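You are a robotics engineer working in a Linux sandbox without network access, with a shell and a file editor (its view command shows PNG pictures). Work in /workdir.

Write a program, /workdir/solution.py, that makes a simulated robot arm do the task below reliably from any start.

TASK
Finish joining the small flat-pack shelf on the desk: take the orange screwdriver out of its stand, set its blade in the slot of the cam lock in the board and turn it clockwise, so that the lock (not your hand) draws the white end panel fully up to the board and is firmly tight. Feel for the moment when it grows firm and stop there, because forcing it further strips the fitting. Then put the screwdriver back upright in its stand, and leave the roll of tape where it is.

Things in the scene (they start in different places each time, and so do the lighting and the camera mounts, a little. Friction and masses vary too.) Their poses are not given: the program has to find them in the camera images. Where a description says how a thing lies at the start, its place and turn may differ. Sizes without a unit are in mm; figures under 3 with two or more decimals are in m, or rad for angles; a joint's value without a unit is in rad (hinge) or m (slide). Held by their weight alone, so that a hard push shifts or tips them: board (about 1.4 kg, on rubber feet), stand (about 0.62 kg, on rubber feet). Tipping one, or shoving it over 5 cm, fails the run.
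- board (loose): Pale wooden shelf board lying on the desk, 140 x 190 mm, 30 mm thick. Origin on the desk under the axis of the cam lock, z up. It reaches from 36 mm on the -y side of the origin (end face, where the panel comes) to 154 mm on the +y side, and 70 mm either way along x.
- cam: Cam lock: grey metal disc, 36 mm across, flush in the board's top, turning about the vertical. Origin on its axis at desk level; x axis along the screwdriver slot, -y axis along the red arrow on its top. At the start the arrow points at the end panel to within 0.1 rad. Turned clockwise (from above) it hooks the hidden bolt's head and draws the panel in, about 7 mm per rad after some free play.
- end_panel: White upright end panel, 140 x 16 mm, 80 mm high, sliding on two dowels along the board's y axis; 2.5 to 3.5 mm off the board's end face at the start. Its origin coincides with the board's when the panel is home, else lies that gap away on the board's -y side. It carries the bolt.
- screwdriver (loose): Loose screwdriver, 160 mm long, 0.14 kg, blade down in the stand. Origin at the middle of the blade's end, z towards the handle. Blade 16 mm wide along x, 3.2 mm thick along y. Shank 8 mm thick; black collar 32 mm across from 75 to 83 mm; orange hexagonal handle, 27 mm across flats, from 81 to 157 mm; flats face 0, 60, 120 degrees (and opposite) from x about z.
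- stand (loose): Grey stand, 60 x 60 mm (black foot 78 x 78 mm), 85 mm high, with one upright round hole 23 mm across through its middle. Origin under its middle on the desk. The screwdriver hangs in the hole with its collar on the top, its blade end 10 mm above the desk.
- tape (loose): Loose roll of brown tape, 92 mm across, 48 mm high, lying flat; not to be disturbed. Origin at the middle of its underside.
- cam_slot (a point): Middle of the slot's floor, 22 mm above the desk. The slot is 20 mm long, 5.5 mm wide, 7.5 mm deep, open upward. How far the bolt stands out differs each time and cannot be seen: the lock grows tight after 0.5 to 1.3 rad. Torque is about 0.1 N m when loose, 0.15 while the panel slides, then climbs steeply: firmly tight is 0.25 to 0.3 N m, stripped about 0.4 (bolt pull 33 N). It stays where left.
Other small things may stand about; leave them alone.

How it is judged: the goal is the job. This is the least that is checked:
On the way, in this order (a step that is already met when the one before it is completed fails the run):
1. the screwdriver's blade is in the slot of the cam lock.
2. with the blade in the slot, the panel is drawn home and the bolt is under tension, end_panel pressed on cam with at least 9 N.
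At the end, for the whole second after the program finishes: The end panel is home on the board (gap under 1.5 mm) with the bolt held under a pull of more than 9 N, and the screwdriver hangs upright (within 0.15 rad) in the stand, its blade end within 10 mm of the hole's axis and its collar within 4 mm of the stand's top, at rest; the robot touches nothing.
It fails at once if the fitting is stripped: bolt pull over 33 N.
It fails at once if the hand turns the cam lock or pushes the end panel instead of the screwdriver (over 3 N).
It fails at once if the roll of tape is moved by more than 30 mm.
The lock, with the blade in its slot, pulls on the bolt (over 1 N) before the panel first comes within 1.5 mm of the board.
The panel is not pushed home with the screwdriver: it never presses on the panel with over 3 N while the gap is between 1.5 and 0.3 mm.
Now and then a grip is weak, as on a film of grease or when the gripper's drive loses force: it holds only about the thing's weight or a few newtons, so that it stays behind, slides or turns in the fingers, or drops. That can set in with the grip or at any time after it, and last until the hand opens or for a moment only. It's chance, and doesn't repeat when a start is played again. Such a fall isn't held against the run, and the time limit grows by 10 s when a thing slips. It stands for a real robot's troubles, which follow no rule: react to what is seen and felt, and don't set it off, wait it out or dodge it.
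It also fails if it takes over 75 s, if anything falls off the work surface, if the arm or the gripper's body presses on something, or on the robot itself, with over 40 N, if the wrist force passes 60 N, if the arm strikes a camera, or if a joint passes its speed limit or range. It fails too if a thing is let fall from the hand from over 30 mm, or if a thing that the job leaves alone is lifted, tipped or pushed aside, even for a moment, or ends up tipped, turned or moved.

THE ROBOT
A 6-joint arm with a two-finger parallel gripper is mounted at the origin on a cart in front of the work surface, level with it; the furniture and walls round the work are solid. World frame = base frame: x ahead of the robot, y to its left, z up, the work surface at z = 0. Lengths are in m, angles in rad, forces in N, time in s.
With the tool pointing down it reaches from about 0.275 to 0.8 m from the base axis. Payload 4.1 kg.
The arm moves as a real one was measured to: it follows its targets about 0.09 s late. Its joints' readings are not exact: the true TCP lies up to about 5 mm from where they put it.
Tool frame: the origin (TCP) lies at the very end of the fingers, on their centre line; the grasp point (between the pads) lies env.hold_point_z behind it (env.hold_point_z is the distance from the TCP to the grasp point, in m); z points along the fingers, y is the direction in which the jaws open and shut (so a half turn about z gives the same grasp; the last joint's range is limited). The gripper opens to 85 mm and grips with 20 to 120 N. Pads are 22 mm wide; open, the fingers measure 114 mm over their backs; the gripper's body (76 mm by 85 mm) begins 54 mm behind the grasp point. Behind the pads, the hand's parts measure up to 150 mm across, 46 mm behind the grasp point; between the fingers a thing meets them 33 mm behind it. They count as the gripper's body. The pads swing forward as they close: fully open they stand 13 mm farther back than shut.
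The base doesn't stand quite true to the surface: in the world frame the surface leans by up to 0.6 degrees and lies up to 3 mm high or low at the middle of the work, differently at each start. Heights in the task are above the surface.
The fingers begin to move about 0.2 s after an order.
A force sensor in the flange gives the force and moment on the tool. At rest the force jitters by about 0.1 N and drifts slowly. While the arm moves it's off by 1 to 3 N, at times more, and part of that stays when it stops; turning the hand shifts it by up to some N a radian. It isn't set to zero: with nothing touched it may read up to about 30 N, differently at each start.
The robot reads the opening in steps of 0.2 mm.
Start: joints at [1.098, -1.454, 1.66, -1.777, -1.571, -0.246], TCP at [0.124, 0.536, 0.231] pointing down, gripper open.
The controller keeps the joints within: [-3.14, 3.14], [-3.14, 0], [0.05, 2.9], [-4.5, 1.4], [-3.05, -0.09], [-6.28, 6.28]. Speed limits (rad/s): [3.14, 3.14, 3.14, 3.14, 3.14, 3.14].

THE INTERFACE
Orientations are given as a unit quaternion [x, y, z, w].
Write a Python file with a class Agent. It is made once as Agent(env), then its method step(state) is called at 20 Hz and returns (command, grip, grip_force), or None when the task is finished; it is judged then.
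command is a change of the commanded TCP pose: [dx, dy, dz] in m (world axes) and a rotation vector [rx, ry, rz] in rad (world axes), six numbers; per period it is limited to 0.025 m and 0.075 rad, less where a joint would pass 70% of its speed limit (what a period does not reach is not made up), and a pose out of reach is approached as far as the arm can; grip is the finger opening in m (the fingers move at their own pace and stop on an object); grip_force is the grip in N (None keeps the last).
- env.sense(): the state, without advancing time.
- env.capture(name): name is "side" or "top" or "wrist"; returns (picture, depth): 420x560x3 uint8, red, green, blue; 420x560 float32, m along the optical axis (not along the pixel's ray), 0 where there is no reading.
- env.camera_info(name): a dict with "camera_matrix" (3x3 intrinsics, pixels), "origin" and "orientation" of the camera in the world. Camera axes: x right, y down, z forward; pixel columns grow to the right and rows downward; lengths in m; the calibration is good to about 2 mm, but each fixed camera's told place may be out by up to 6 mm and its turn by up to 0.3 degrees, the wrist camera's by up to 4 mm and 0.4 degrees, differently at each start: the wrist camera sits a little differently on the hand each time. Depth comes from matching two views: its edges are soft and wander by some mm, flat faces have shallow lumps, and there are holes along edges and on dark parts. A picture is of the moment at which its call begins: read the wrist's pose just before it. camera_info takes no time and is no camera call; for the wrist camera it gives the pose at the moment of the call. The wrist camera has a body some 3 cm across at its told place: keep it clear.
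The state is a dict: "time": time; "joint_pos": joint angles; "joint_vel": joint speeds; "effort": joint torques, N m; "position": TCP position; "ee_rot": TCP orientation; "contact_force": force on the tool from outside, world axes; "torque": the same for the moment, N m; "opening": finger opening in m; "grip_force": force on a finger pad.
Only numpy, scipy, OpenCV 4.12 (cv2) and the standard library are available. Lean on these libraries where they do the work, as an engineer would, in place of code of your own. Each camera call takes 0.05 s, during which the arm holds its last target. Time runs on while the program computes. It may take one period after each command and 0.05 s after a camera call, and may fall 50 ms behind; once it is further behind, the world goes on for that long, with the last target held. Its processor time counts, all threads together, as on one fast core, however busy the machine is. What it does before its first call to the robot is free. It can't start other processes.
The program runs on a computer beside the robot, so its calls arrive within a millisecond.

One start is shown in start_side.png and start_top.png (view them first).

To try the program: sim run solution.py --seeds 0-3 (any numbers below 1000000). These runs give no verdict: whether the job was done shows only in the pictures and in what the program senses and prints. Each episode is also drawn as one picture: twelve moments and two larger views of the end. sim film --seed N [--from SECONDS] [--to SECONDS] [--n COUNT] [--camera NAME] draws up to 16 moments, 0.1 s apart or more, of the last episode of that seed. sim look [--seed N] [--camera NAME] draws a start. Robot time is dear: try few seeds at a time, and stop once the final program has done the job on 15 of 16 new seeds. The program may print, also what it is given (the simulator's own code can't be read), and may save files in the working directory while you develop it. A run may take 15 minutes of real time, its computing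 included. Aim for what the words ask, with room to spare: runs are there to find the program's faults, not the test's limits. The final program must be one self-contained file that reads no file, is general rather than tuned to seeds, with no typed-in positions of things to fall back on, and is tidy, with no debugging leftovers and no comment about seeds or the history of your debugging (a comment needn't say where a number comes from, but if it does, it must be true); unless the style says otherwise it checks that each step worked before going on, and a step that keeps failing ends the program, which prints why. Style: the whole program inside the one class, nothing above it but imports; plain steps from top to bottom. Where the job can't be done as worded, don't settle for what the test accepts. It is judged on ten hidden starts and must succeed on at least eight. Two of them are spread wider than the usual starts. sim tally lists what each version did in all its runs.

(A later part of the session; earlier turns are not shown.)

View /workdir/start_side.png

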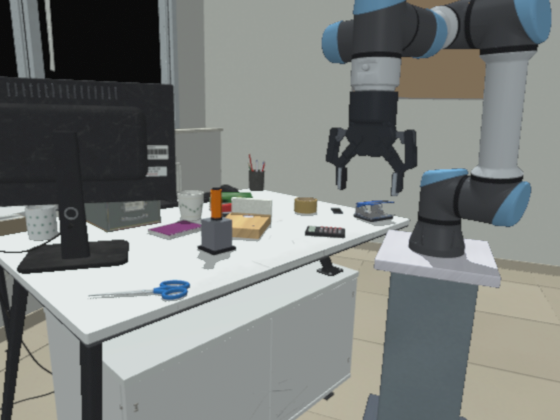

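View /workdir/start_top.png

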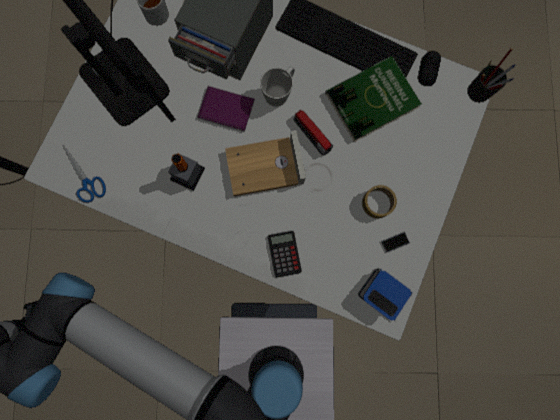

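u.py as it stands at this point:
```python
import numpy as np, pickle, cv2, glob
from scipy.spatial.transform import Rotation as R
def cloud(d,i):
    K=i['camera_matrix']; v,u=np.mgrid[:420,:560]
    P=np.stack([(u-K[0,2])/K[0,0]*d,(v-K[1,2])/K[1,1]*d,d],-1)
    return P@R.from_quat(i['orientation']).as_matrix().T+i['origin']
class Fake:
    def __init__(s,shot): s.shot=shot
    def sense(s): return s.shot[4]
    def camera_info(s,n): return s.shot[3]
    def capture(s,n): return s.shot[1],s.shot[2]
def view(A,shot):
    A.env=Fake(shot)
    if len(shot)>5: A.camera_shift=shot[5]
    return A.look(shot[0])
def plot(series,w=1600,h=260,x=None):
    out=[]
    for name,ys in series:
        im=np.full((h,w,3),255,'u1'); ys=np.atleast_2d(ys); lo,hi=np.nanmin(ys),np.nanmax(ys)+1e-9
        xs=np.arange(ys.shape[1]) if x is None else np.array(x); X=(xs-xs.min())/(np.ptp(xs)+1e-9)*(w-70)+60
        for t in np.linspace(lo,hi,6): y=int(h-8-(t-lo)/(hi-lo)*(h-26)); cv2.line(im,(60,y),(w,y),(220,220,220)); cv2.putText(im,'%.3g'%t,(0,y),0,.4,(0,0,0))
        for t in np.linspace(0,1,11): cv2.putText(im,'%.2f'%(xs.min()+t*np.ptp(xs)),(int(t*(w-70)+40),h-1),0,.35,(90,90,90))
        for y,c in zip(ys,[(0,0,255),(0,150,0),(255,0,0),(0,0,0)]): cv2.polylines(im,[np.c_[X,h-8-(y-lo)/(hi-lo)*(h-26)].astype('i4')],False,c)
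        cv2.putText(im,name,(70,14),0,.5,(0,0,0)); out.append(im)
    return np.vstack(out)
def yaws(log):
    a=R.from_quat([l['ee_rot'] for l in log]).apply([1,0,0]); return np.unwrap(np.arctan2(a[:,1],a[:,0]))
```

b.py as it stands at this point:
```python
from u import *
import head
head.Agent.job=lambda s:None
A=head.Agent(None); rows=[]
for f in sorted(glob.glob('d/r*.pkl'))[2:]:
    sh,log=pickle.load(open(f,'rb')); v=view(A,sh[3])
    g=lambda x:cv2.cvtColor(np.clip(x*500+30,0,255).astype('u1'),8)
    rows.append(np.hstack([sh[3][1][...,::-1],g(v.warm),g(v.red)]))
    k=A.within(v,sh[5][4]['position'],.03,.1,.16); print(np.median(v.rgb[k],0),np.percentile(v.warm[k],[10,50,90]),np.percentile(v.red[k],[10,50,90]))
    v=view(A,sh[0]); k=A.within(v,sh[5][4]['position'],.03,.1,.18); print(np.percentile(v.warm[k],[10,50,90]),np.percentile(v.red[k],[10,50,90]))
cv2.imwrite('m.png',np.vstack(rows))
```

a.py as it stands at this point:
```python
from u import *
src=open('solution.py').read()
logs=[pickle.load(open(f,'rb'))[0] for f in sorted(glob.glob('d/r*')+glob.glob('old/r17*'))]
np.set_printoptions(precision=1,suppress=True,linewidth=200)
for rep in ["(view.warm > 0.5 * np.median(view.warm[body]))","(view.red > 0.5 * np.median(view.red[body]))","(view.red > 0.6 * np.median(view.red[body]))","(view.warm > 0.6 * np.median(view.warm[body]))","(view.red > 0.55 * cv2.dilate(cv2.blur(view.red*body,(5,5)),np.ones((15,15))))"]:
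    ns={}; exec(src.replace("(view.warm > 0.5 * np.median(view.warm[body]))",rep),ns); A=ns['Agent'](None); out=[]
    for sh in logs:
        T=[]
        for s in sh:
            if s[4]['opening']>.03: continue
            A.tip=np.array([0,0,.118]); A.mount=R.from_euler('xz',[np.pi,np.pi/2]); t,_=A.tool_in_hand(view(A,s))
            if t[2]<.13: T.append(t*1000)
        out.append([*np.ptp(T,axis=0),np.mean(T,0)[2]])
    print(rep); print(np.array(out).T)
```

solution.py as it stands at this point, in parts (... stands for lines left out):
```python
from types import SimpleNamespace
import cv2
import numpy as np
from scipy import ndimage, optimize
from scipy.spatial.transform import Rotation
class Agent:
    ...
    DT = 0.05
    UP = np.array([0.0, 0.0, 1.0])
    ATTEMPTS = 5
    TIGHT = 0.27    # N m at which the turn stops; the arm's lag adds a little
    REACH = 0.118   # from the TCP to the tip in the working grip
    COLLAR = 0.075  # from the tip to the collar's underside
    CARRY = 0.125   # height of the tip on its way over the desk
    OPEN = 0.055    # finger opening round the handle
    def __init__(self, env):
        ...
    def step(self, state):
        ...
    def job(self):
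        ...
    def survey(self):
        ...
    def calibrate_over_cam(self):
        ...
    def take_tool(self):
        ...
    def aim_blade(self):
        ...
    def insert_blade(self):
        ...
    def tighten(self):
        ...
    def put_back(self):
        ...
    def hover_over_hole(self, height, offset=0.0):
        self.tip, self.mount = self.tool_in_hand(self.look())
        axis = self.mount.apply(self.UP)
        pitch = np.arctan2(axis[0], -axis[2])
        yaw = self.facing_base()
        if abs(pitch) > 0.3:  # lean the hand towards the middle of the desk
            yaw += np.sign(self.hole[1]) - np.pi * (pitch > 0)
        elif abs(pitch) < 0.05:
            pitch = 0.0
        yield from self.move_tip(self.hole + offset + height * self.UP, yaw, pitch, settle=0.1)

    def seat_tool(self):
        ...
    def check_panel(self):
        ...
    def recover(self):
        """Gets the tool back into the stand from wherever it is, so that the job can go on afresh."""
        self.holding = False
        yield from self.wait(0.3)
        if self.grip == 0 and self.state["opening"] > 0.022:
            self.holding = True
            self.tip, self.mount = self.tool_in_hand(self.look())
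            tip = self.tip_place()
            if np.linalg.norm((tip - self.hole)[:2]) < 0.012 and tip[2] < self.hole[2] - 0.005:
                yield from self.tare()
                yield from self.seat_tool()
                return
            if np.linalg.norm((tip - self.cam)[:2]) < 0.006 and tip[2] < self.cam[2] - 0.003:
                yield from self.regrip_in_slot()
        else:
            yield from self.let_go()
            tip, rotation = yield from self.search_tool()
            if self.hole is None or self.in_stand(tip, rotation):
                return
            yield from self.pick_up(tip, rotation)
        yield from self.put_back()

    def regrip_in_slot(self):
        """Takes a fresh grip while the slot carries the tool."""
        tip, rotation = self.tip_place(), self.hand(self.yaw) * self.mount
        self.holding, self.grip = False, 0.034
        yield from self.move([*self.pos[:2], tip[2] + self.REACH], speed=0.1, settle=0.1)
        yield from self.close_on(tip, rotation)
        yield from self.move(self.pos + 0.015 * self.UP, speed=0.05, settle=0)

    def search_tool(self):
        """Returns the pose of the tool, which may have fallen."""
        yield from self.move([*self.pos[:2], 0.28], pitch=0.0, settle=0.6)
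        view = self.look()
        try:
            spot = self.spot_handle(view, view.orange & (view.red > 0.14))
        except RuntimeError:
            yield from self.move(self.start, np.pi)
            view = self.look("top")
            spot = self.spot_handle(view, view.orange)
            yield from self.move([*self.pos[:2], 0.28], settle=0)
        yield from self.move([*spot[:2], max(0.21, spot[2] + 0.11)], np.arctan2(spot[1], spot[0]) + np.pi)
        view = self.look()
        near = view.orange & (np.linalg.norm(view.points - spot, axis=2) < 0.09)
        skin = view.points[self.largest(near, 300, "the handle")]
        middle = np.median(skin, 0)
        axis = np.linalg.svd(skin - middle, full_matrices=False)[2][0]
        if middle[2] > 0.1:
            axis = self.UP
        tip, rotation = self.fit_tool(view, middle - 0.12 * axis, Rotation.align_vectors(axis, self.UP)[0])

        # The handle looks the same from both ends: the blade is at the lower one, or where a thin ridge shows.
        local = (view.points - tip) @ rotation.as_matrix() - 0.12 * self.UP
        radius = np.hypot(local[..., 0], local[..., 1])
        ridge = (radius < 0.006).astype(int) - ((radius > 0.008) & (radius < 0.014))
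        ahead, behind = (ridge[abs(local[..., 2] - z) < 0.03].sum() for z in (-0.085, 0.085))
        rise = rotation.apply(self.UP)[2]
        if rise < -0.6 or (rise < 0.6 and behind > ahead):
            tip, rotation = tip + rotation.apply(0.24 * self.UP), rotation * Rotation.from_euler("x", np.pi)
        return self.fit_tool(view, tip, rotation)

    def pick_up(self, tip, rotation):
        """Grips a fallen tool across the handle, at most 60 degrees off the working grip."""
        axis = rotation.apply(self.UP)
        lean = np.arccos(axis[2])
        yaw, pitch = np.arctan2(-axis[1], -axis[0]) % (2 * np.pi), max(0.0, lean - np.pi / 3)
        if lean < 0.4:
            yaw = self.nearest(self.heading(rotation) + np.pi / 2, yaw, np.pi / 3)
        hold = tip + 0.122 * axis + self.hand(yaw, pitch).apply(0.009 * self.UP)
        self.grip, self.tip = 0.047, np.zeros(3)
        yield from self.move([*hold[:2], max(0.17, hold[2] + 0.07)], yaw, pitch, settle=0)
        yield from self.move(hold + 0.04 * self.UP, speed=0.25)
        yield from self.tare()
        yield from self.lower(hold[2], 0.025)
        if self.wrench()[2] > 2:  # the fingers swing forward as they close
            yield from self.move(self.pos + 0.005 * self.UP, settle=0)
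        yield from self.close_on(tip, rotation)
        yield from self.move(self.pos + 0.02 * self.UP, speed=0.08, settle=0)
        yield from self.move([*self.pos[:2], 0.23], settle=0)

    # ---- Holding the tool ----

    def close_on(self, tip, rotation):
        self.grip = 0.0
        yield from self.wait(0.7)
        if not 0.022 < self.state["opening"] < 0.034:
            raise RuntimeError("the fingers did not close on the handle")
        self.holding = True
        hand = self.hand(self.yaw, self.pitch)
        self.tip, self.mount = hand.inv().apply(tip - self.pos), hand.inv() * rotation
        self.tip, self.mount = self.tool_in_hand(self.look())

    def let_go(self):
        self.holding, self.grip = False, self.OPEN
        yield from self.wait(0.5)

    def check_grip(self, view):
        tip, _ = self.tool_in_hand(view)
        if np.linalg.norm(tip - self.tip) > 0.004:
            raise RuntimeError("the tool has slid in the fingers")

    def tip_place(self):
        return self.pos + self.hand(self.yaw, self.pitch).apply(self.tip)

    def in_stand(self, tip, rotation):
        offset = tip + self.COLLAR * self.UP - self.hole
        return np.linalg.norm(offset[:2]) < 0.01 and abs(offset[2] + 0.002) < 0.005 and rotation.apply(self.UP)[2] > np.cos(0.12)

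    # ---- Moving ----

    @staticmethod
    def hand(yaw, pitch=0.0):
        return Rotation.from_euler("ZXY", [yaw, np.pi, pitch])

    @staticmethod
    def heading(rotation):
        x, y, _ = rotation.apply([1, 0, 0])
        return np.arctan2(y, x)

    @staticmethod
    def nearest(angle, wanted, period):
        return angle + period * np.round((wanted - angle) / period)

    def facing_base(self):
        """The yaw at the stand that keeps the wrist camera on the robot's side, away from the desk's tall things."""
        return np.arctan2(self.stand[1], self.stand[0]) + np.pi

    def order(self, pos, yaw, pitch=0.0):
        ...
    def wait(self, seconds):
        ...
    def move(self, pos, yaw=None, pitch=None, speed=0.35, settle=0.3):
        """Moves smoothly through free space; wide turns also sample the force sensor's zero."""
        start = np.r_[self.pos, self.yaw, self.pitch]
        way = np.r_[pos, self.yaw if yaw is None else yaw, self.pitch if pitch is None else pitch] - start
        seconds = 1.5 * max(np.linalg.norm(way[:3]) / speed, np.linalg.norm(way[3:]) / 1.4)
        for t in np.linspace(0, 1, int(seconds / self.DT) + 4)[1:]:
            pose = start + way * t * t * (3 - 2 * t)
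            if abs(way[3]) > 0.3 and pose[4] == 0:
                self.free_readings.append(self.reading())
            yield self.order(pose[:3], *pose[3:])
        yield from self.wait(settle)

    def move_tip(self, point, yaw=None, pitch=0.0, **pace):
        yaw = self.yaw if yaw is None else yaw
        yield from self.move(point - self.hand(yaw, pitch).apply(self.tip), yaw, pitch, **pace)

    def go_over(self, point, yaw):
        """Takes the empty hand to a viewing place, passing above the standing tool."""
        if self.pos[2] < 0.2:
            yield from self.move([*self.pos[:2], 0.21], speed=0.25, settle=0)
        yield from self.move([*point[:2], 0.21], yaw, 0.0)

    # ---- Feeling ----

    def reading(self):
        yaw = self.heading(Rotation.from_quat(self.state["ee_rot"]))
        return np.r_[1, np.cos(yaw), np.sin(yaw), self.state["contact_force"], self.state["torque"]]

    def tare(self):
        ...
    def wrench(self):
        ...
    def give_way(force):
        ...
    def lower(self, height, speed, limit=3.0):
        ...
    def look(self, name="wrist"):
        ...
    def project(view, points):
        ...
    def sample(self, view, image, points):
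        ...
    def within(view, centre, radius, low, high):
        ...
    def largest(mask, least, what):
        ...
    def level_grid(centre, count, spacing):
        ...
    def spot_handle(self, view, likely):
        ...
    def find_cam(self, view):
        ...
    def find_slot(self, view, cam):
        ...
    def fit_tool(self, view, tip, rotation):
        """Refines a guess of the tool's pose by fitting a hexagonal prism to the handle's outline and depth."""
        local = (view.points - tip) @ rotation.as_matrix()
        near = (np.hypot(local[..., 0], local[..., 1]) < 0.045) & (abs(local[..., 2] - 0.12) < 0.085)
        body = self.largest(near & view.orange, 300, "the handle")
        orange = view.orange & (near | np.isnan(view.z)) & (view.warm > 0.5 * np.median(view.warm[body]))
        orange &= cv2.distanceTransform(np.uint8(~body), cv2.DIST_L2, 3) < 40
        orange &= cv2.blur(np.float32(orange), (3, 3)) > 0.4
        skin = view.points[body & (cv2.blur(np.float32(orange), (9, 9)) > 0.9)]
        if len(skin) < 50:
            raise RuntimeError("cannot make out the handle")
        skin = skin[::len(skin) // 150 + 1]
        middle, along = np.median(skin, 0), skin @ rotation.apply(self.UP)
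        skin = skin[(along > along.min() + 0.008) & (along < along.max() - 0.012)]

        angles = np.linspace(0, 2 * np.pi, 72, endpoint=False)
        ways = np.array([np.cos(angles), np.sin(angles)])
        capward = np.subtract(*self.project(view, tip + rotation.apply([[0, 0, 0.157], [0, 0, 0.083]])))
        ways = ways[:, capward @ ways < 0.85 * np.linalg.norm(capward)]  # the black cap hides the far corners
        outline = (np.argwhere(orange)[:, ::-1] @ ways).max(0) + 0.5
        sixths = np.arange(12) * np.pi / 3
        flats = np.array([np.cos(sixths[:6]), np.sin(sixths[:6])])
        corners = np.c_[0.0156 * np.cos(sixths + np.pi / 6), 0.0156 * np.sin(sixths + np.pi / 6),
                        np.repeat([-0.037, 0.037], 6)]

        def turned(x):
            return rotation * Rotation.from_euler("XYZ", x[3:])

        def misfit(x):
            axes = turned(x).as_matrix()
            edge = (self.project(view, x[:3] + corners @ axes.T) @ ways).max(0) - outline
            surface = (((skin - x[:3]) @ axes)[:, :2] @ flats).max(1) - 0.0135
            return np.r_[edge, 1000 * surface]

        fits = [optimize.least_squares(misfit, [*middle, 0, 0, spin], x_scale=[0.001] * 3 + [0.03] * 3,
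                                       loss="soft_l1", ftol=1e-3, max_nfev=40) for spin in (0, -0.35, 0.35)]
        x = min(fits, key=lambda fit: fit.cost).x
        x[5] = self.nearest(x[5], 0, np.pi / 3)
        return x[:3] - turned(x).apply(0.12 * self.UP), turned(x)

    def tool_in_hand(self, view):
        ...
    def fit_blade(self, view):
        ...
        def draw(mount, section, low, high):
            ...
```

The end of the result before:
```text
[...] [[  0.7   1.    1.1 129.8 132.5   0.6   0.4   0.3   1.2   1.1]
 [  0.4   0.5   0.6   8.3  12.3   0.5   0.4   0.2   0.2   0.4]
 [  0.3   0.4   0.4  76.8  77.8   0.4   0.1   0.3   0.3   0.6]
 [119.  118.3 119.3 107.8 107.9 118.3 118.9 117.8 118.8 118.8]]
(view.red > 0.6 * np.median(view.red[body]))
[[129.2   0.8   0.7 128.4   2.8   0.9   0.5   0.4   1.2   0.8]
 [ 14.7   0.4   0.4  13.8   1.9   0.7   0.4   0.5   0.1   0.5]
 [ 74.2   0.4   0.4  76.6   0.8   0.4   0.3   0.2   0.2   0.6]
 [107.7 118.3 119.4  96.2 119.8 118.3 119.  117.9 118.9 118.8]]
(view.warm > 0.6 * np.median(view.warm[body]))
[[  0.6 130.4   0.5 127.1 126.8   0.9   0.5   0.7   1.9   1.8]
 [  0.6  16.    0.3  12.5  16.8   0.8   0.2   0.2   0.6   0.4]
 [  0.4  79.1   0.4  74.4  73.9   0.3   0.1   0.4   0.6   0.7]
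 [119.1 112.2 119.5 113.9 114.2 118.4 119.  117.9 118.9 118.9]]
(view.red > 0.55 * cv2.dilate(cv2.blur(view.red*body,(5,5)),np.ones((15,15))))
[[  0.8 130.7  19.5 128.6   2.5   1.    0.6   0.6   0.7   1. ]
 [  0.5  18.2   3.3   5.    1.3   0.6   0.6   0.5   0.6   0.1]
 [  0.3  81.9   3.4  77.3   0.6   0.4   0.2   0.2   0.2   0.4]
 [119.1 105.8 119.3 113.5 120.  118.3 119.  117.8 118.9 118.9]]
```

```bash
cd /workdir; cat > b.py <<'E'
from u import *
src=open('solution.py').read()
logs=[pickle.load(open(f,'rb'))[0] for f in sorted(glob.glob('d/r*'))]
np.set_printoptions(precision=3,suppress=True,linewidth=200)
ns={}; exec(src.replace("(view.warm > 0.5 * np.median(view.warm[body]))","(view.warm > 0.6 * np.median(view.warm[body]))").replace("        x = min(fits","        self.dbg=(orange,fits,len(skin))\n        x = min(fits"),ns); A=ns['Agent'](None); ims=[]
for sh in logs:
    for s in sh:
        if s[4]['opening']>.03: continue
        A.tip=np.array([0,0,.118]); A.mount=R.from_euler('xz',[np.pi,np.pi/2]); t,_=A.tool_in_hand(view(A,s))
        if max(f.cost for f in A.dbg[1])>60 or abs(t[0])>.01: print(t,A.dbg[2],[(round(f.cost),f.nfev,f.status,f.x[3:]) for f in A.dbg[1]])
        if abs(t[0])>.01: im=s[1][...,::-1].copy(); im[A.dbg[0],1]=200; ims.append(im)
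cv2.imwrite('m.png',np.hstack(ims[:3]))
E
OMP_NUM_THREADS=1 python3 b.py | head -40
```

View /workdir/m.png

```text
[-0.001  0.001  0.119] 88 [(556, 17, 2, array([-1.241, -0.068, -0.136])), (8, 16, 2, array([-0.008, -0.004,  0.023])), (828, 12, 2, array([-0.452, -0.052,  0.492]))]
[-0.001  0.     0.119] 88 [(560, 15, 2, array([-1.251, -0.066, -0.147])), (8, 13, 2, array([-0.009, -0.002,  0.017])), (833, 23, 2, array([-0.457, -0.081,  0.594]))]
[-0.001  0.001  0.119] 94 [(590, 15, 2, array([-1.22 , -0.122,  0.072])), (8, 13, 2, array([-0.008, -0.004,  0.02 ])), (860, 12, 2, array([-0.447, -0.124,  0.479]))]
[-0.001  0.     0.119] 92 [(599, 13, 2, array([-1.218, -0.108,  0.051])), (7, 15, 2, array([-0.011, -0.003,  0.02 ])), (7, 15, 2, array([-0.011, -0.003,  0.02 ]))]
[-0.     0.001  0.119] 98 [(627, 13, 2, array([-1.225, -0.072, -0.051])), (8, 14, 2, array([-0.007, -0.003,  0.024])), (884, 17, 2, array([-0.424, -0.159,  0.46 ]))]
[-0.001  0.001  0.119] 90 [(586, 16, 2, array([-1.235, -0.057, -0.129])), (6, 16, 2, array([-0.012, -0.004,  0.018])), (6, 14, 2, array([-0.012, -0.004,  0.018]))]
[-0.001  0.     0.119] 101 [(8, 15, 2, array([-0.008, -0.002,  0.017])), (923, 18, 2, array([-0.465, -0.067, -0.307])), (926, 12, 2, array([-0.456, -0.07 ,  0.537]))]
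[-0.001  0.001  0.119] 92 [(9, 13, 2, array([-0.011, -0.004,  0.025])), (866, 13, 2, array([-0.453, -0.032, -0.548])), (9, 14, 2, array([-0.011, -0.004,  0.028]))]
[-0.001  0.001  0.119] 88 [(566, 16, 2, array([-1.231, -0.058, -0.157])), (8, 13, 2, array([-0.01 , -0.003,  0.017])), (8, 16, 2, array([-0.01 , -0.003,  0.017]))]
[0.001 0.    0.118] 86 [(570, 16, 2, array([-1.256, -0.123,  0.195])), (9, 14, 2, array([ 0.002,  0.002, -0.028])), (9, 18, 2, array([ 0.002,  0.002, -0.028]))]
[0.001 0.    0.118] 88 [(578, 13, 2, array([-1.253, -0.118, -0.006])), (887, 12, 2, array([-0.477, -0.023, -0.345])), (8, 16, 2, array([ 0.001,  0.002, -0.028]))]
[ 0.001 -0.     0.118] 92 [(620, 17, 2, array([-1.264, -0.121,  0.046])), (10, 13, 2, array([-0.002,  0.005, -0.019])), (10, 15, 2, array([-0.002,  0.005, -0.014]))]
[0.001 0.    0.118] 91 [(605, 15, 2, array([-1.257, -0.12 ,  0.055])), (905, 12, 2, array([-0.481, -0.016, -0.351])), (10, 15, 2, array([ 0.003,  0.002, -0.027]))]
[0.001 0.    0.118] 95 [(651, 16, 2, array([-1.274, -0.121,  0.197])), (10, 15, 2, array([ 0.002,  0.004, -0.025])), (10, 14, 2, array([ 0.002,  0.004, -0.022]))]
[0.001 0.    0.118] 94 [(613, 14, 2, array([-1.27 , -0.07 , -0.018])), (8, 14, 2, array([ 0.002,  0.003, -0.016])), (923, 13, 2, array([-0.474, -0.089,  0.539]))]
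[-0.129  0.016  0.039] 93 [(608, 10, 2, array([-1.261, -0.116, -0.015])), (924, 15, 2, array([-0.469, -0.066, -0.363])), (924, 12, 2, array([-0.467, -0.061,  0.597]))]
[0.001 0.    0.118] 92 [(602, 16, 2, array([-1.268, -0.106, -0.112])), (11, 14, 2, array([ 0.001,  0.004, -0.029])), (917, 14, 2, array([-0.471, -0.02 ,  0.537]))]
[ 0.001 -0.     0.118] 91 [(588, 17, 2, array([-1.273, -0.062, -0.148])), (11, 15, 2, array([ 0.002,  0.006, -0.034])), (11, 17, 2, array([ 0.001,  0.006, -0.032]))]
[0.001 0.    0.118] 91 [(615, 19, 2, array([-1.26 , -0.132,  0.05 ])), (13, 15, 2, array([ 0.001,  0.004, -0.032])), (13, 15, 2, array([ 0.001,  0.004, -0.032]))]
[-0.001 -0.     0.12 ] 88 [(574, 17, 2, array([-1.259, -0.05 ,  0.025])), (11, 14, 2, array([-0.009, -0.002, -0.007])), (11, 15, 2, array([-0.009, -0.002, -0.007]))]
[-0.001  0.     0.12 ] 91 [(601, 14, 2, array([-1.263, -0.056,  0.011])), (10, 12, 2, array([-0.009, -0.004, -0.007])), (10, 14, 2, array([-0.009, -0.004, -0.007]))]
[-0.001  0.     0.12 ] 92 [(603, 15, 2, array([-1.273, -0.066, -0.143])), (10, 15, 2, array([-0.011, -0.003, -0.012])), (10, 16, 2, array([-0.011, -0.003, -0.012]))]
[-0.001 -0.     0.119] 89 [(555, 15, 2, array([-1.249, -0.095,  0.092])), (880, 17, 2, array([-0.494, -0.041, -0.387])), (12, 14, 2, array([-0.006, -0.002, -0.014]))]
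[-0.001  0.     0.119] 97 [(603, 14, 2, array([-1.243, -0.035, -0.083])), (9, 12, 2, array([-0.006, -0.002, -0.018])), (9, 15, 2, array([-0.006, -0.002, -0.018]))]
[-0.001  0.     0.12 ] 97 [(10, 16, 2, array([-0.008, -0.003, -0.009])), (10, 13, 2, array([-0.008, -0.003, -0.009])), (870, 11, 2, array([-0.487,  0.011,  0.518]))]
[-0.001  0.     0.119] 90 [(585, 15, 2, array([-1.255, -0.044, -0.001])), (9, 16, 2, array([-0.007, -0.004, -0.017])), (9, 15, 2, array([-0.007, -0.004, -0.017]))]
[-0.001  0.     0.12 ] 89 [(545, 15, 2, array([-1.242, -0.095,  0.136])), (12, 16, 2, array([-0.008, -0.002, -0.013])), (871, 12, 2, array([-0.495, -0.06 ,  0.499]))]
[-0.001 -0.     0.12 ] 93 [(12, 12, 2, array([-0.008, -0.002, -0.011])), (12, 16, 2, array([-0.008, -0.002, -0.011])), (887, 13, 2, array([-0.488, -0.029,  0.502]))]
[-0.003  0.001  0.12 ] 91 [(576, 16, 2, array([-1.228, -0.102,  0.15 ])), (11, 15, 2, array([-0.023, -0.005,  0.014])), (833, 17, 2, array([-0.474, -0.063,  0.543]))]
[-0.002  0.     0.12 ] 83 [(529, 15, 2, array([-1.24 , -0.092,  0.064])), (10, 12, 2, array([-0.022, -0.003,  0.007])), (10, 14, 2, array([-0.022, -0.003,  0.007]))]
[-0.002  0.     0.12 ] 84 [(529, 12, 2, array([-1.249, -0.099,  0.197])), (11, 14, 2, array([-0.021, -0.003,  0.014])), (11, 16, 2, array([-0.021, -0.003,  0.014]))]
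[-0.003  0.     0.12 ] 90 [(9, 14, 2, array([-0.024, -0.003,  0.014])), (815, 12, 2, array([-0.483, -0.035, -0.385])), (9, 16, 2, array([-0.024, -0.003,  0.014]))]
[-0.003  0.     0.12 ] 90 [(569, 14, 2, array([-1.23 , -0.01 , -0.109])), (10, 13, 2, array([-0.023, -0.004,  0.007])), (10, 16, 2, array([-0.023, -0.004,  0.007]))]
[-0.003  0.     0.12 ] 88 [(552, 13, 2, array([-1.224, -0.098,  0.127])), (10, 16, 2, array([-0.025, -0.002,  0.006])), (551, 11, 2, array([-1.232, -0.094,  0.093]))]
[-0.002  0.     0.119] 91 [(580, 9, 2, array([-1.23 , -0.037, -0.109])), (10, 13, 2, array([-0.022, -0.002,  0.015])), (853, 13, 2, array([-0.483, -0.019,  0.471]))]
[-0.003  0.     0.12 ] 91 [(568, 17, 2, array([-1.232, -0.033, -0.2  ])), (816, 13, 2, array([-0.47 ,  0.012, -0.412])), (10, 14, 2, array([-0.023, -0.002,  0.008]))]
[-0.13   0.013  0.045] 88 [(559, 14, 2, array([-1.231, -0.096,  0.092])), (809, 12, 2, array([-0.476, -0.074, -0.414])), (559, 13, 2, array([-1.231, -0.094,  0.084]))]
[-0.003  0.001  0.119] 84 [(538, 19, 2, array([-1.26 , -0.047, -0.132])), (11, 16, 2, array([-0.025, -0.004,  0.007])), (11, 16, 2, array([-0.025, -0.004,  0.007]))]
[-0.003  0.     0.12 ] 91 [(10, 14, 2, array([-0.023, -0.002,  0.008])), (10, 16, 2, array([-0.023, -0.002,  0.008])), (799, 12, 2, array([-0.477,  0.017,  0.464]))]
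[-0.002 -0.001  0.12 ] 94 [(618, 17, 2, array([-1.22 , -0.111,  0.121])), (14, 20, 2, array([-0.015,  0.004,  0.031])), (14, 15, 2, array([-0.015,  0.004,  0.031]))]
Exception ignored on flushing sys.stdout:
BrokenPipeError: [Errno 32] Broken pipe
```

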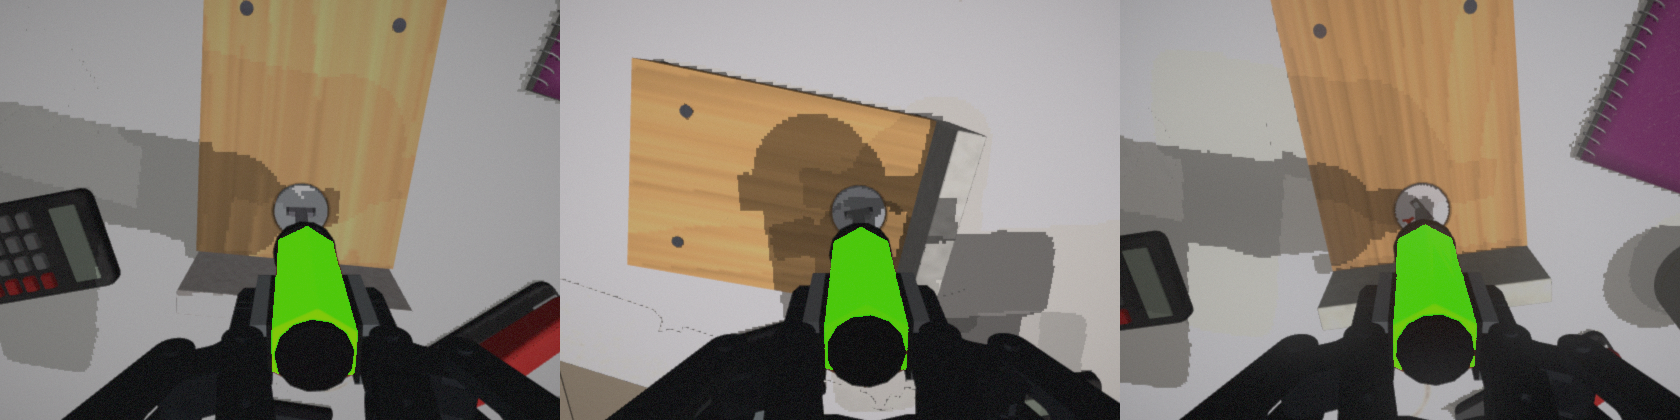

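```bash
cd /workdir; python3 - <<'E'
s=open('solution.py').read()
s=s.replace('''        middle, along = np.median(skin, 0), skin @ rotation.apply(self.UP)
        skin = skin[(along > along.min() + 0.008) & (along < along.max() - 0.012)]
''','''        along = skin @ rotation.apply(self.UP)
        skin = skin[(along > along.min() + 0.008) & (along < along.max() - 0.012)]
        if len(skin) < 20:
            raise RuntimeError("cannot make out the handle")
        inward = rotation.inv().apply(np.median(skin, 0) - view.origin) * [1, 1, 0]
        middle = np.median(skin, 0) + rotation.apply(0.012 * inward / np.linalg.norm(inward))
''')
s=s.replace('''        if len(skin) < 50:
            raise RuntimeError("cannot make out the handle")
        skin = skin[::len(skin) // 150 + 1]
        along = skin @ rotation.apply(self.UP)
        skin = skin[(along > along.min() + 0.008) & (along < along.max() - 0.012)]
''','''        skin = skin[::len(skin) // 150 + 1]
        along = skin @ rotation.apply(self.UP)
        skin = skin[(along > along.min(initial=np.inf) + 0.008) & (along < along.max(initial=-np.inf) - 0.012)]
''')
s=s.replace("self.project(view, x[:3] + corners","self.project(view, middle + x[:3] + corners").replace("(skin - x[:3])","(skin - middle - x[:3])")
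s=s.replace("[*middle, 0, 0, spin]","[0, 0, 0, 0, 0, spin]").replace("for spin in (0, -0.35, 0.35)]","for spin in (0.05, -0.35, 0.35)]")
s=s.replace('''        x = min(fits, key=lambda fit: fit.cost).x
''','''        best = min(fits, key=lambda fit: fit.cost)
        if best.cost > 250:
            raise RuntimeError("what is seen does not fit the handle")
        x = best.x
''').replace("return x[:3] - turned(x)","return middle + x[:3] - turned(x)")
open('solution.py','w').write(s)
E
sed -i 's/"        x = min(fits","        self.dbg=(orange,fits,len(skin))\\n        x = min(fits"/"        best = min(fits","        self.dbg=(orange,fits,len(skin))\\n        best = min(fits"/; $d' b.py; OMP_NUM_THREADS=1 python3 b.py | head; OMP_NUM_THREADS=1 python3 a.py
```

```text
(view.warm > 0.5 * np.median(view.warm[body]))
[[  0.8   0.6   0.6   0.5   4.    1.1   0.8   0.4   1.6   0.9]
 [  0.5   0.5   0.6   0.3   0.6   0.8   0.5   0.4   0.3   0.3]
 [  0.2   0.4   0.5   0.3   0.8   0.4   0.3   0.3   0.4   0.6]
 [119.1 118.2 119.4 119.5 119.8 118.3 118.9 117.8 118.9 118.9]]
(view.red > 0.5 * np.median(view.red[body]))
[[  0.7   1.    1.1   0.9   2.4   0.6   0.4   0.3   1.2   1.1]
 [  0.4   0.5   0.6   0.5   1.3   0.5   0.4   0.2   0.2   0.3]
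 [  0.3   0.4   0.4   0.4   0.8   0.4   0.1   0.3   0.3   0.7]
 [119.  118.3 119.3 119.6 119.8 118.3 118.9 117.8 118.8 118.8]]
(view.red > 0.6 * np.median(view.red[body]))
[[  0.3   0.8   0.7   0.8   2.8   0.9   0.5   0.4   1.2   0.8]
 [  0.6   0.4   0.4   0.3   1.9   0.7   0.4   0.5   0.1   0.5]
 [  0.3   0.4   0.4   0.3   0.8   0.4   0.3   0.2   0.2   0.6]
 [119.  118.3 119.4 119.6 119.8 118.3 119.  117.9 118.9 118.8]]
(view.warm > 0.6 * np.median(view.warm[body]))
[[  0.6   0.5   0.5   0.3   2.5   0.9   0.5   0.7   1.9   1.8]
 [  0.6   0.5   0.3   0.3   0.6   0.8   0.2   0.2   0.6   0.4]
 [  0.4   0.4   0.4   0.3   0.8   0.3   0.1   0.4   0.6   0.7]
 [119.1 118.3 119.5 119.7 119.9 118.4 119.  117.9 118.9 118.9]]
Traceback (most recent call last):
  File "/workdir/a.py", line 11, in <module>
    A.tip=np.array([0,0,.118]); A.mount=R.from_euler('xz',[np.pi,np.pi/2]); t,_=A.tool_in_hand(view(A,s))
                                                                                ~~~~~~~~~~~~~~^^^^^^^^^^^
  File "<string>", line 553, in tool_in_hand
  File "<string>", line 546, in fit_tool
RuntimeError: what is seen does not fit the handle
```

```bash
cd /workdir; sed -i 's/(view.warm > 0.5 \* np.median(view.warm\[body\]))/(view.red > 0.5 * np.median(view.red[body]))/' solution.py; mv d/* old/
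cat > inj.sh <<'E'
#!/bin/bash
# seed, phase, step within phase, steps open, opening
n=dev_$1.py; cat solution.py rec.py > $n
cat >> $n <<P
    n_at=0; left=None
    def inject(s,st,at,r):
        if at.startswith('$2'): s.n_at+=1
        if s.n_at==$3 and s.left is None: s.left=$4; print('inject',st['time'])
        if s.left: s.left-=1; return r[0],$5,r[2]
        return r
P
sim run $n --seeds $1; rm $n
E
chmod +x inj.sh; ./inj.sh 5 aim_blade 15 8 0.04;  ./inj.sh 8 put_back 35 8 0.04; ./inj.sh 9 tighten 50 5 0.032
```

```text
seed 5: ran (62.23 s, 0.18 s of it while the program computed)
  peaks (forces smoothed over 0.04 s; joint_speed as a share of its limit): {'wrist_N': 6.71, 'joint_speed': 0.43}
  printed:
    inject 14.2
    Setback at 14.9 s: the tool has left the fingers
    Turned 0.92 rad, up to 0.279 N m
    Gap at the panel: 0.7 mm
    0.0: 0.1:calibrate_over_cam 7.1:take_tool 13.5:aim_blade 15.0:recover 15.8:recover/search_tool 17.6:recover/pick_up 24.0:recover/put_back 29.6:recover/put_back/seat_tool 34.8:take_tool 38.9:aim_blade 43.5:insert_blade 45.3:tighten 50.4:put_back 54.8:put_back/seat_tool 58.7:check_panel
    11.8:0.1,0.6,118.9 11.8:-0.3,0.5,117.9 12.4:-0.2,0.5,118.0 13.4:-0.4,0.4,117.9 22.6:94.9,0.5,65.6 24.4:95.4,1.5,70.1 27.9:95.1,1.3,70.4 29.5:95.3,1.4,70.0 37.1:0.1,0.2,118.2 37.1:0.1,0.4,118.0 37.9:-0.2,0.3,117.9 38.8:-0.2,0.3,117.9 41.0:-0.2,-0.0,117.9 42.0:-0.4,0.3,117.9 43.4:-0.2,0.0,117.9 45.2:-0.2,0.4,117.8 49.6:-0.2,-0.1,118.0 50.3:-0.6,0.0,117.9 51.1:-0.3,0.4,117.9 53.1:-0.1,-0.0,118.1 54.7:-0.1,0.3,118.0
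    log d/r19299093.pkl
seed 5 drawn, picture: /workdir/pics/film_19_5.png
1 run
seed 8: stopped at 34.48 s: the force at the wrist passed 60 N (34.48 s, 0.12 s of it while the program computed)
  peaks (forces smoothed over 0.04 s; joint_speed as a share of its limit): {'wrist_N': 61.9, 'joint_speed': 0.42}
  printed:
    Turned 1.28 rad, up to 0.278 N m
    inject 28.825
    Setback at 29.6 s: the tool has left the fingers
seed 8 drawn, picture: /workdir/pics/film_20_8.png
1 run
seed 9: ran (59.52 s, 0.12 s of it while the program computed)
  peaks (forces smoothed over 0.04 s; joint_speed as a share of its limit): {'wrist_N': 16.92, 'joint_speed': 0.54}
  printed:
    inject 21.55
    Turned 0.83 rad, up to -0.005 N m
    Setback at 22.4 s: the handle turns in the fingers
    Turned 0.73 rad, up to 0.290 N m
    Gap at the panel: 0.3 mm
    0.0: 0.1:calibrate_over_cam 7.2:take_tool 13.1:aim_blade 17.3:insert_blade 19.1:tighten 22.4:recover 22.8:recover/regrip_in_slot 24.3:recover/put_back 28.2:recover/put_back/seat_tool 32.0:take_tool 36.0:aim_blade 40.8:insert_blade 42.6:tighten 48.6:put_back 52.5:put_back/seat_tool 56.5:check_panel
    11.4:-0.6,-1.0,119.8 11.4:-0.9,-1.1,118.1 12.1:-0.8,-1.0,117.8 13.0:-1.5,-0.8,117.8 14.7:-0.3,-0.4,118.0 15.8:-0.0,-0.9,117.8 17.2:-0.6,-0.7,117.9 19.0:-0.9,-0.8,117.8 22.6:-0.9,-0.9,119.8 23.6:-1.3,-0.3,117.9 25.0:-1.7,0.4,117.6 26.6:-2.6,0.1,117.5 28.1:-2.1,0.1,117.2 34.4:0.0,-0.4,117.7 34.4:0.0,-0.4,118.1 35.0:-0.6,-0.2,117.9 36.0:-1.0,-0.3,118.0 37.6:0.3,-0.2,118.4 38.7:0.4,-0.6,118.2 40.7:-0.0,-0.4,118.3 42.5:-0.3,-0.5,118.3 47.8:-0.6,-0.6,118.3 48.5:-0.0,-0.5,118.4 49.4:-0.1,-0.6,118.3 50.9:-1.1,-0.4,118.2 52.5:-0.9,-0.4,118.2
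    log d/r19563143.pkl
seed 9 drawn, picture: /workdir/pics/film_21_9.png
1 run
```

```bash
cd /workdir; sim film --seed 8 --from 28.8 --to 34.5 --n 12 --camera wrist;  sim film --seed 5 --from 14 --to 35 --n 16 --camera side
```

View /workdir/pics/film_20_8.png

```text
picture: /workdir/pics/part_0_8.png
picture: /workdir/pics/part_1_5.png
```

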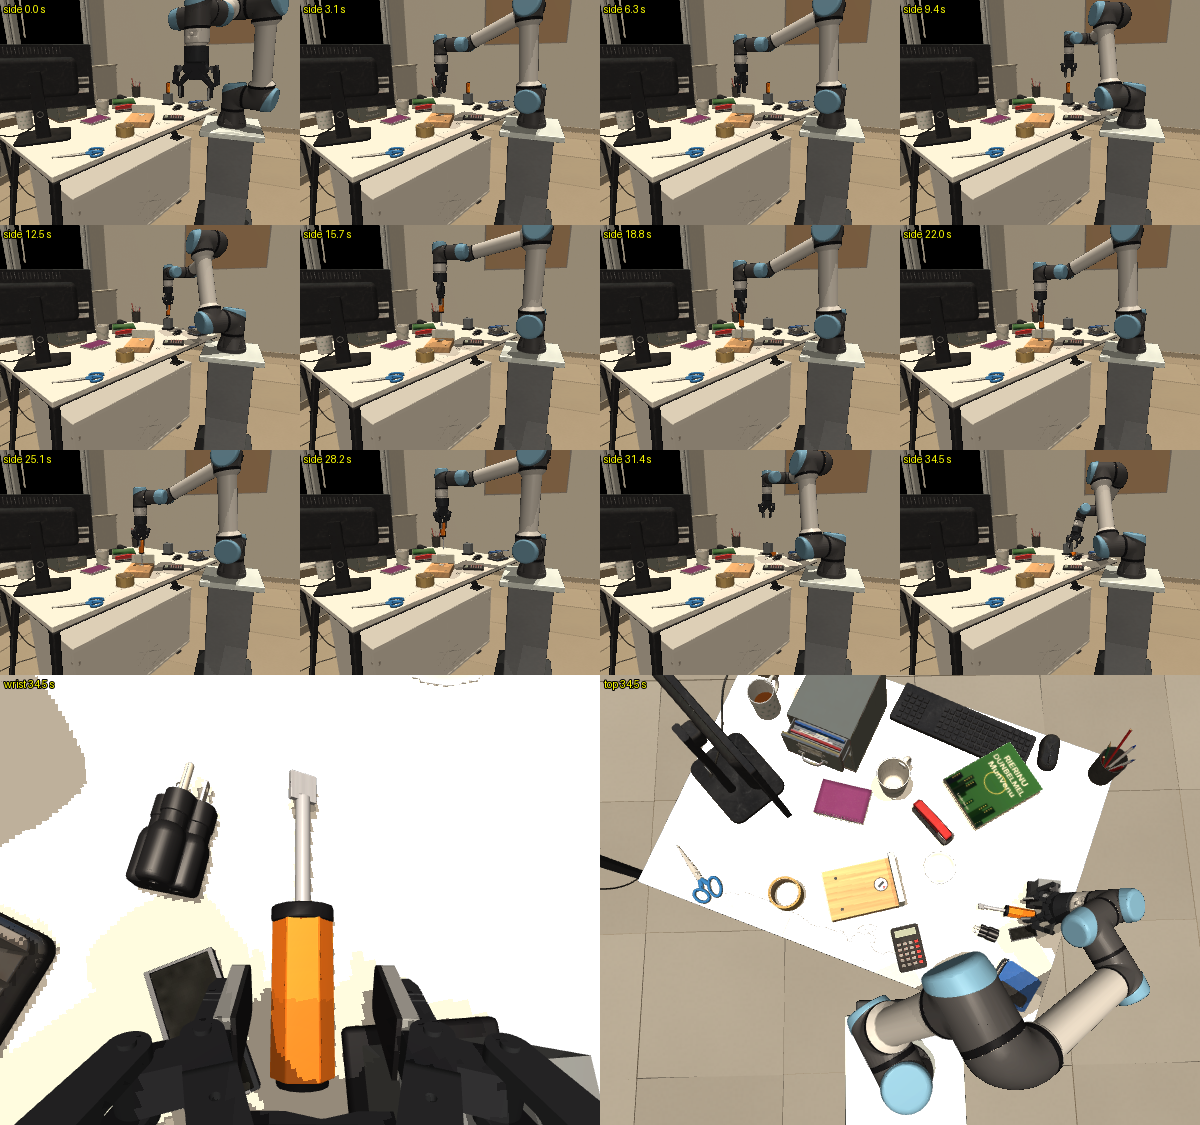

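```bash
cd /workdir; python3 - <<'E'
s=open('solution.py').read()
a=s.index('    def search_tool'); b=s.index('    # ---- Holding the tool')
s=s[:a]+'''    def search_tool(self):
        """Returns the pose of the tool, which may have fallen, and wrist views of its surroundings."""
        yield from self.move([*self.pos[:2], 0.28], pitch=0.0, settle=0.6)
        wide = self.look()
        try:
            spot = self.spot_handle(wide, wide.orange & (wide.red > 0.14))
        except RuntimeError:
            yield from self.move(self.start, np.pi)
            top = self.look("top")
            spot = self.spot_handle(top, top.orange)
            yield from self.move([*self.pos[:2], 0.28], settle=0)
        yield from self.move([*spot[:2], max(0.21, spot[2] + 0.11)], np.arctan2(spot[1], spot[0]) + np.pi)
        view = self.look()
        near = view.orange & (np.linalg.norm(view.points - spot, axis=2) < 0.09)
        skin = view.points[self.largest(near, 300, "the handle")]
        middle = np.median(skin, 0)
        axis = self.UP if middle[2] > 0.1 else np.linalg.svd(skin - middle, full_matrices=False)[2][0]
        tip, rotation = self.fit_tool(view, middle - 0.12 * axis, Rotation.align_vectors(axis, self.UP)[0])

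        # The handle looks the same from both ends: the blade is at the lower one, or where a thin ridge shows.
        radius, along = self.about_tool(view, tip, rotation)
        ridge = (radius < 0.006).astype(int) - ((radius > 0.008) & (radius < 0.014))
        ahead, behind = (ridge[abs(along - middle) < 0.03].sum() for middle in (0.035, 0.205))
        rise = rotation.apply(self.UP)[2]
        if rise < -0.6 or (rise < 0.6 and behind > ahead):
            tip, rotation = tip + rotation.apply(0.24 * self.UP), rotation * Rotation.from_euler("x", np.pi)
        return *self.fit_tool(view, tip, rotation), [wide, view]

    def choose_grip(self, tip, rotation, views):
        """Returns the hand's pose for a grip across a fallen tool's handle that is clear of the things round it."""
        cell, heights = 0.003, np.full((241, 241), -0.1)

        def cells(points):
            return tuple(np.clip((points[:, :2] - tip[:2]) / cell + 120.5, 0, 240).astype(int).T)

        for view in views:
            radius, along = self.about_tool(view, tip, rotation)
            fingers = ndimage.maximum_filter(np.linalg.norm(view.points - view.origin, axis=2) < 0.19, 21)
            points = view.points[~fingers & ((radius > 0.022) | (abs(along - 0.08) > 0.09))]
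            np.maximum.at(heights, cells(points), points[:, 2])
        heights = ndimage.grey_dilation(ndimage.grey_opening(heights, 2), 3)
        hand = np.vstack([np.mgrid[box].reshape(3, -1).T for box in (  # fingers, links, body and camera, in mm
            np.s_[-11:11:4j, 22:36:3j, -45:0:8j], np.s_[-11:11:4j, -36:-22:3j, -45:0:8j],
            np.s_[-20:20:5j, -66:66:12j, -100:-45:6j], np.s_[-40:40:9j, -45:45:9j, -220:-72:12j],
            np.s_[40:100:6j, -30:30:6j, -170:-120:5j])]) / 1000

        axis = rotation.apply(self.UP)
        lean, grips = np.arccos(axis[2]), []
        # slant: the angle off the working grip, positive with the camera on the cap's side
        for slant in (-1.05, 1.05, -0.8, 0.8, 1.3):
            yaw = np.arctan2(axis[1], axis[0]) + np.pi * (slant < 0)
            if lean < 0.4:
                yaw = self.nearest(self.heading(rotation) + np.pi / 2, yaw, np.pi / 3)
            pitch = -np.sign(slant) * max(0.0, lean - abs(slant))
            for along in (0.122, 0.135, 0.11, 0.1) if abs(slant) > 1 else (0.122, 0.135):
                hold = tip + along * axis + self.hand(yaw, pitch).apply(0.008 * self.UP)
                parts = hold + self.hand(yaw, pitch).apply(hand)
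                overlap = np.max(heights[cells(parts)] - parts[:, 2])
                grips.append((max(overlap, 0.003), hold, self.nearest(yaw, 1.8, 2 * np.pi), pitch))
        overlap, *pose = min(grips, key=lambda grip: grip[0])
        if overlap > 0.012:
            raise RuntimeError("there is no room to grip the fallen tool")
        return pose

    def pick_up(self, tip, rotation, views):
        hold, yaw, pitch = self.choose_grip(tip, rotation, views)
        self.grip, self.tip = 0.044, np.zeros(3)
        yield from self.move([*hold[:2], max(0.17, hold[2] + 0.07)], yaw, pitch)
        yield from self.tare()
        yield from self.lower(hold[2] + 0.025, 0.06, limit=6)
        yield from self.lower(hold[2], 0.025)
        if self.pos[2] > hold[2] + 0.012:
            raise RuntimeError("something keeps the hand from the fallen tool")
        yield from self.wait(0.15)
        if self.wrench()[2] > 3:  # leave room: the fingers swing forward as they close
            yield from self.move(self.pos + 0.004 * self.UP, settle=0)
        yield from self.close_on(tip, rotation)
        yield from self.move(self.pos + 0.02 * self.UP, speed=0.08, settle=0)
        yield from self.move([*self.pos[:2], 0.23], settle=0)

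'''+s[b:]
s=s.replace("tip, rotation = yield from self.search_tool()","tip, rotation, views = yield from self.search_tool()").replace("yield from self.pick_up(tip, rotation)","yield from self.pick_up(tip, rotation, views)")
s=s.replace('''        local = (view.points - tip) @ rotation.as_matrix()
        near = (np.hypot(local[..., 0], local[..., 1]) < 0.045) & (abs(local[..., 2] - 0.12) < 0.085)
''','''        radius, along = self.about_tool(view, tip, rotation)
        near = (radius < 0.045) & (abs(along - 0.12) < 0.085)
''')
s=s.replace('''    @staticmethod
    def largest(''','''    @staticmethod
    def about_tool(view, tip, rotation):
        """Each pixel's distance from the tool's axis, and along it from the tip."""
        local = (view.points - tip) @ rotation.as_matrix()
        return np.hypot(local[..., 0], local[..., 1]), local[..., 2]

    @staticmethod
    def largest(''')
s=s.replace("yaw += np.sign(self.hole[1]) - np.pi * (pitch > 0)","yaw += 1.35 * np.sign(self.hole[1]) - np.pi * (pitch > 0)")
s=s.replace("yaw, pitch, settle=0.1)\n\n    def seat_tool","yaw, pitch, settle=0.3 if pitch else 0.1)\n\n    def seat_tool")
s=s.replace('''        seconds = 1.5 * max(np.linalg.norm(way[:3]) / speed, np.linalg.norm(way[3:]) / 1.4)
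''','''        last_joint = way[3] - np.arctan2(pos[1], pos[0]) + np.arctan2(start[1], start[0])
        seconds = 1.5 * max(np.linalg.norm(way[:3]) / speed, np.linalg.norm(way[3:]) / 1.4, abs(last_joint) / 1.8)
''')
s=s.replace('''        yield from self.wait(settle)

''','''        yield from self.wait(settle)
        if settle >= 0.3:
            yield from self.catch_up()

    def catch_up(self):
        """Makes up any part of a move that the controller left out to spare a joint."""
        for _ in range(3):
            turn = self.hand(self.yaw, self.pitch) * Rotation.from_quat(self.state["ee_rot"]).inv()
            rest = np.r_[self.pos - self.state["position"], turn.as_rotvec()]
            size = max(np.linalg.norm(rest[:3]) / 0.002, np.linalg.norm(rest[3:]) / 0.01)
            if size < 1:
                return
            for _ in range(int(size)):
                yield rest / int(size)
            yield from self.wait(0.3)
        raise RuntimeError("the arm does not reach its target")

''')
open('solution.py','w').write(s)
s=open('rec.py').read()
s=s.replace("    def inject(","    def choose_grip(s,t,r,v):\n        g=Base.choose_grip(s,t,r,v); print('grip',t.round(3),r.apply([0,0,1]).round(2),g); return g\n    def inject(")
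open('rec.py','w').write(s)
E
./inj.sh 8 put_back 35 8 0.04; ./inj.sh 7 aim_blade 25 8 0.04; ./inj.sh 6 tighten 60 25 0.055
```

```text
seed 8: ran (42.08 s, 0.53 s of it while the program computed)
  peaks (forces smoothed over 0.04 s; joint_speed as a share of its limit): {'wrist_N': 3.63, 'joint_speed': 0.42}
  printed:
    Turned 1.28 rad, up to 0.292 N m
    inject 28.8667
    Setback at 29.6 s: the tool has left the fingers
    Setback at 32.2 s: there is no room to grip the fallen tool
    Setback at 35.0 s: there is no room to grip the fallen tool
    Setback at 37.8 s: there is no room to grip the fallen tool
    Setback at 40.6 s: there is no room to grip the fallen tool
    Giving up: the job failed 5 times
    0.0: 0.1:calibrate_over_cam 7.0:take_tool 13.7:aim_blade 18.6:insert_blade 20.4:tighten 27.1:put_back 29.7:recover 30.5:recover/search_tool 32.4:recover 33.2:recover/search_tool 35.2:recover 36.0:recover/search_tool 38.0:recover 38.8:recover/search_tool
    12.0:-0.0,0.1,119.5 12.0:-0.1,0.3,118.0 12.7:0.1,-0.0,117.9 13.6:-0.1,-0.2,117.9 15.9:0.3,-0.0,117.9 17.0:-0.6,0.1,117.6 18.5:0.2,0.0,117.8 20.3:-0.3,0.3,117.9 26.3:-0.1,0.2,117.7 27.0:0.2,0.0,117.9 27.8:0.0,-0.2,117.6
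    log d/r19763576.pkl
seed 8 drawn, picture: /workdir/pics/film_22_8.png
1 run
seed 7: ran (54.65 s, 0.05 s of it while the program computed)
  peaks (forces smoothed over 0.04 s; joint_speed as a share of its limit): {'wrist_N': 10.47, 'joint_speed': 0.42}
  printed:
    inject 13.3
    Setback at 13.8 s: the tool has slid in the fingers
    Turned 1.47 rad, up to 0.280 N m
    Gap at the panel: 0.8 mm
    0.0: 0.1:calibrate_over_cam 6.8:take_tool 12.1:aim_blade 13.9:recover 14.2:recover/put_back 17.7:recover/put_back/seat_tool 21.6:take_tool 25.4:aim_blade 29.9:insert_blade 31.7:tighten 40.1:put_back 46.6:put_back/seat_tool 50.4:check_panel
    10.4:-1.2,0.0,119.5 10.4:-1.3,0.3,118.0 11.1:-1.3,0.2,117.8 11.9:-1.4,0.3,118.0 12.8:-1.2,0.2,118.0 13.8:-1.6,1.1,133.6 14.2:-0.8,0.6,133.2 15.0:-1.1,0.5,133.2 16.1:-1.2,0.7,133.3 17.6:-1.3,0.4,133.2 23.8:-1.0,0.2,118.3 23.8:-1.0,-0.0,118.0 24.5:-1.5,0.1,117.8 25.4:-1.7,-0.1,117.8 26.4:-1.8,0.0,117.9 27.4:-1.5,-0.1,117.9 29.9:-1.5,-0.1,118.0 31.6:-1.8,-0.1,118.0 39.2:-2.0,-0.4,118.0 40.0:-1.8,0.1,117.9 40.8:-1.6,0.0,118.0 45.0:-1.7,0.1,118.0 46.5:-1.7,0.0,117.9
    log d/r19925294.pkl
seed 7 drawn, picture: /workdir/pics/film_23_7.png
1 run
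seed 6: ran (71.08 s, 0.28 s of it while the program computed)
  peaks (forces smoothed over 0.04 s; joint_speed as a share of its limit): {'wrist_N': 7.65, 'joint_speed': 0.51}
  printed:
    inject 22.55
    Turned 0.82 rad, up to 0.008 N m
    Setback at 23.4 s: the handle turns in the fingers
    Setback at 23.6 s: cannot make out the handle
    Setback at 24.0 s: cannot make out the handle
    grip [0.543 0.02  0.028] [0.34 0.43 0.84] [array([0.58468107, 0.07228171, 0.12215737]), np.float64(4.03868065739019), np.float64(0.0)]
    Turned 0.58 rad, up to 0.245 N m
    Gap at the panel: 0.5 mm
    0.0: 0.1:calibrate_over_cam 7.2:take_tool 12.8:aim_blade 17.9:insert_blade 19.6:tighten 23.4:recover 24.9:recover/search_tool 29.4:recover/pick_up 34.5:recover/put_back 40.0:recover/put_back/seat_tool 45.4:take_tool 49.6:aim_blade 54.1:insert_blade 55.9:tighten 60.1:put_back 64.1:put_back/seat_tool 68.0:check_panel
    11.2:1.7,-0.0,118.1 11.2:1.7,0.0,118.0 11.9:1.5,-0.1,117.9 12.8:1.4,-0.3,117.9 14.2:1.4,-0.2,117.9 15.2:1.5,-0.4,118.0 17.7:1.5,0.0,118.0 19.5:1.4,-0.5,118.0 33.4:67.6,0.9,91.6 34.7:67.1,0.4,96.0 38.1:67.4,0.4,95.5 39.8:67.7,0.4,95.2 47.9:0.7,-0.8,118.0 47.9:0.6,-0.8,118.0 48.6:0.6,-0.8,117.9 49.5:0.7,-0.8,117.9 50.9:0.6,-0.7,117.9 51.9:0.6,-0.9,117.9 54.0:0.4,-0.7,117.9 55.8:1.0,-0.7,118.1 59.3:0.4,-0.7,118.1 60.0:0.6,-0.9,117.9 60.8:1.0,-0.6,117.8 62.5:0.7,-0.8,118.0 64.0:0.7,-0.8,117.9
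    log d/r20138447.pkl
seed 6 drawn, picture: /workdir/pics/film_24_6.png
1 run
```

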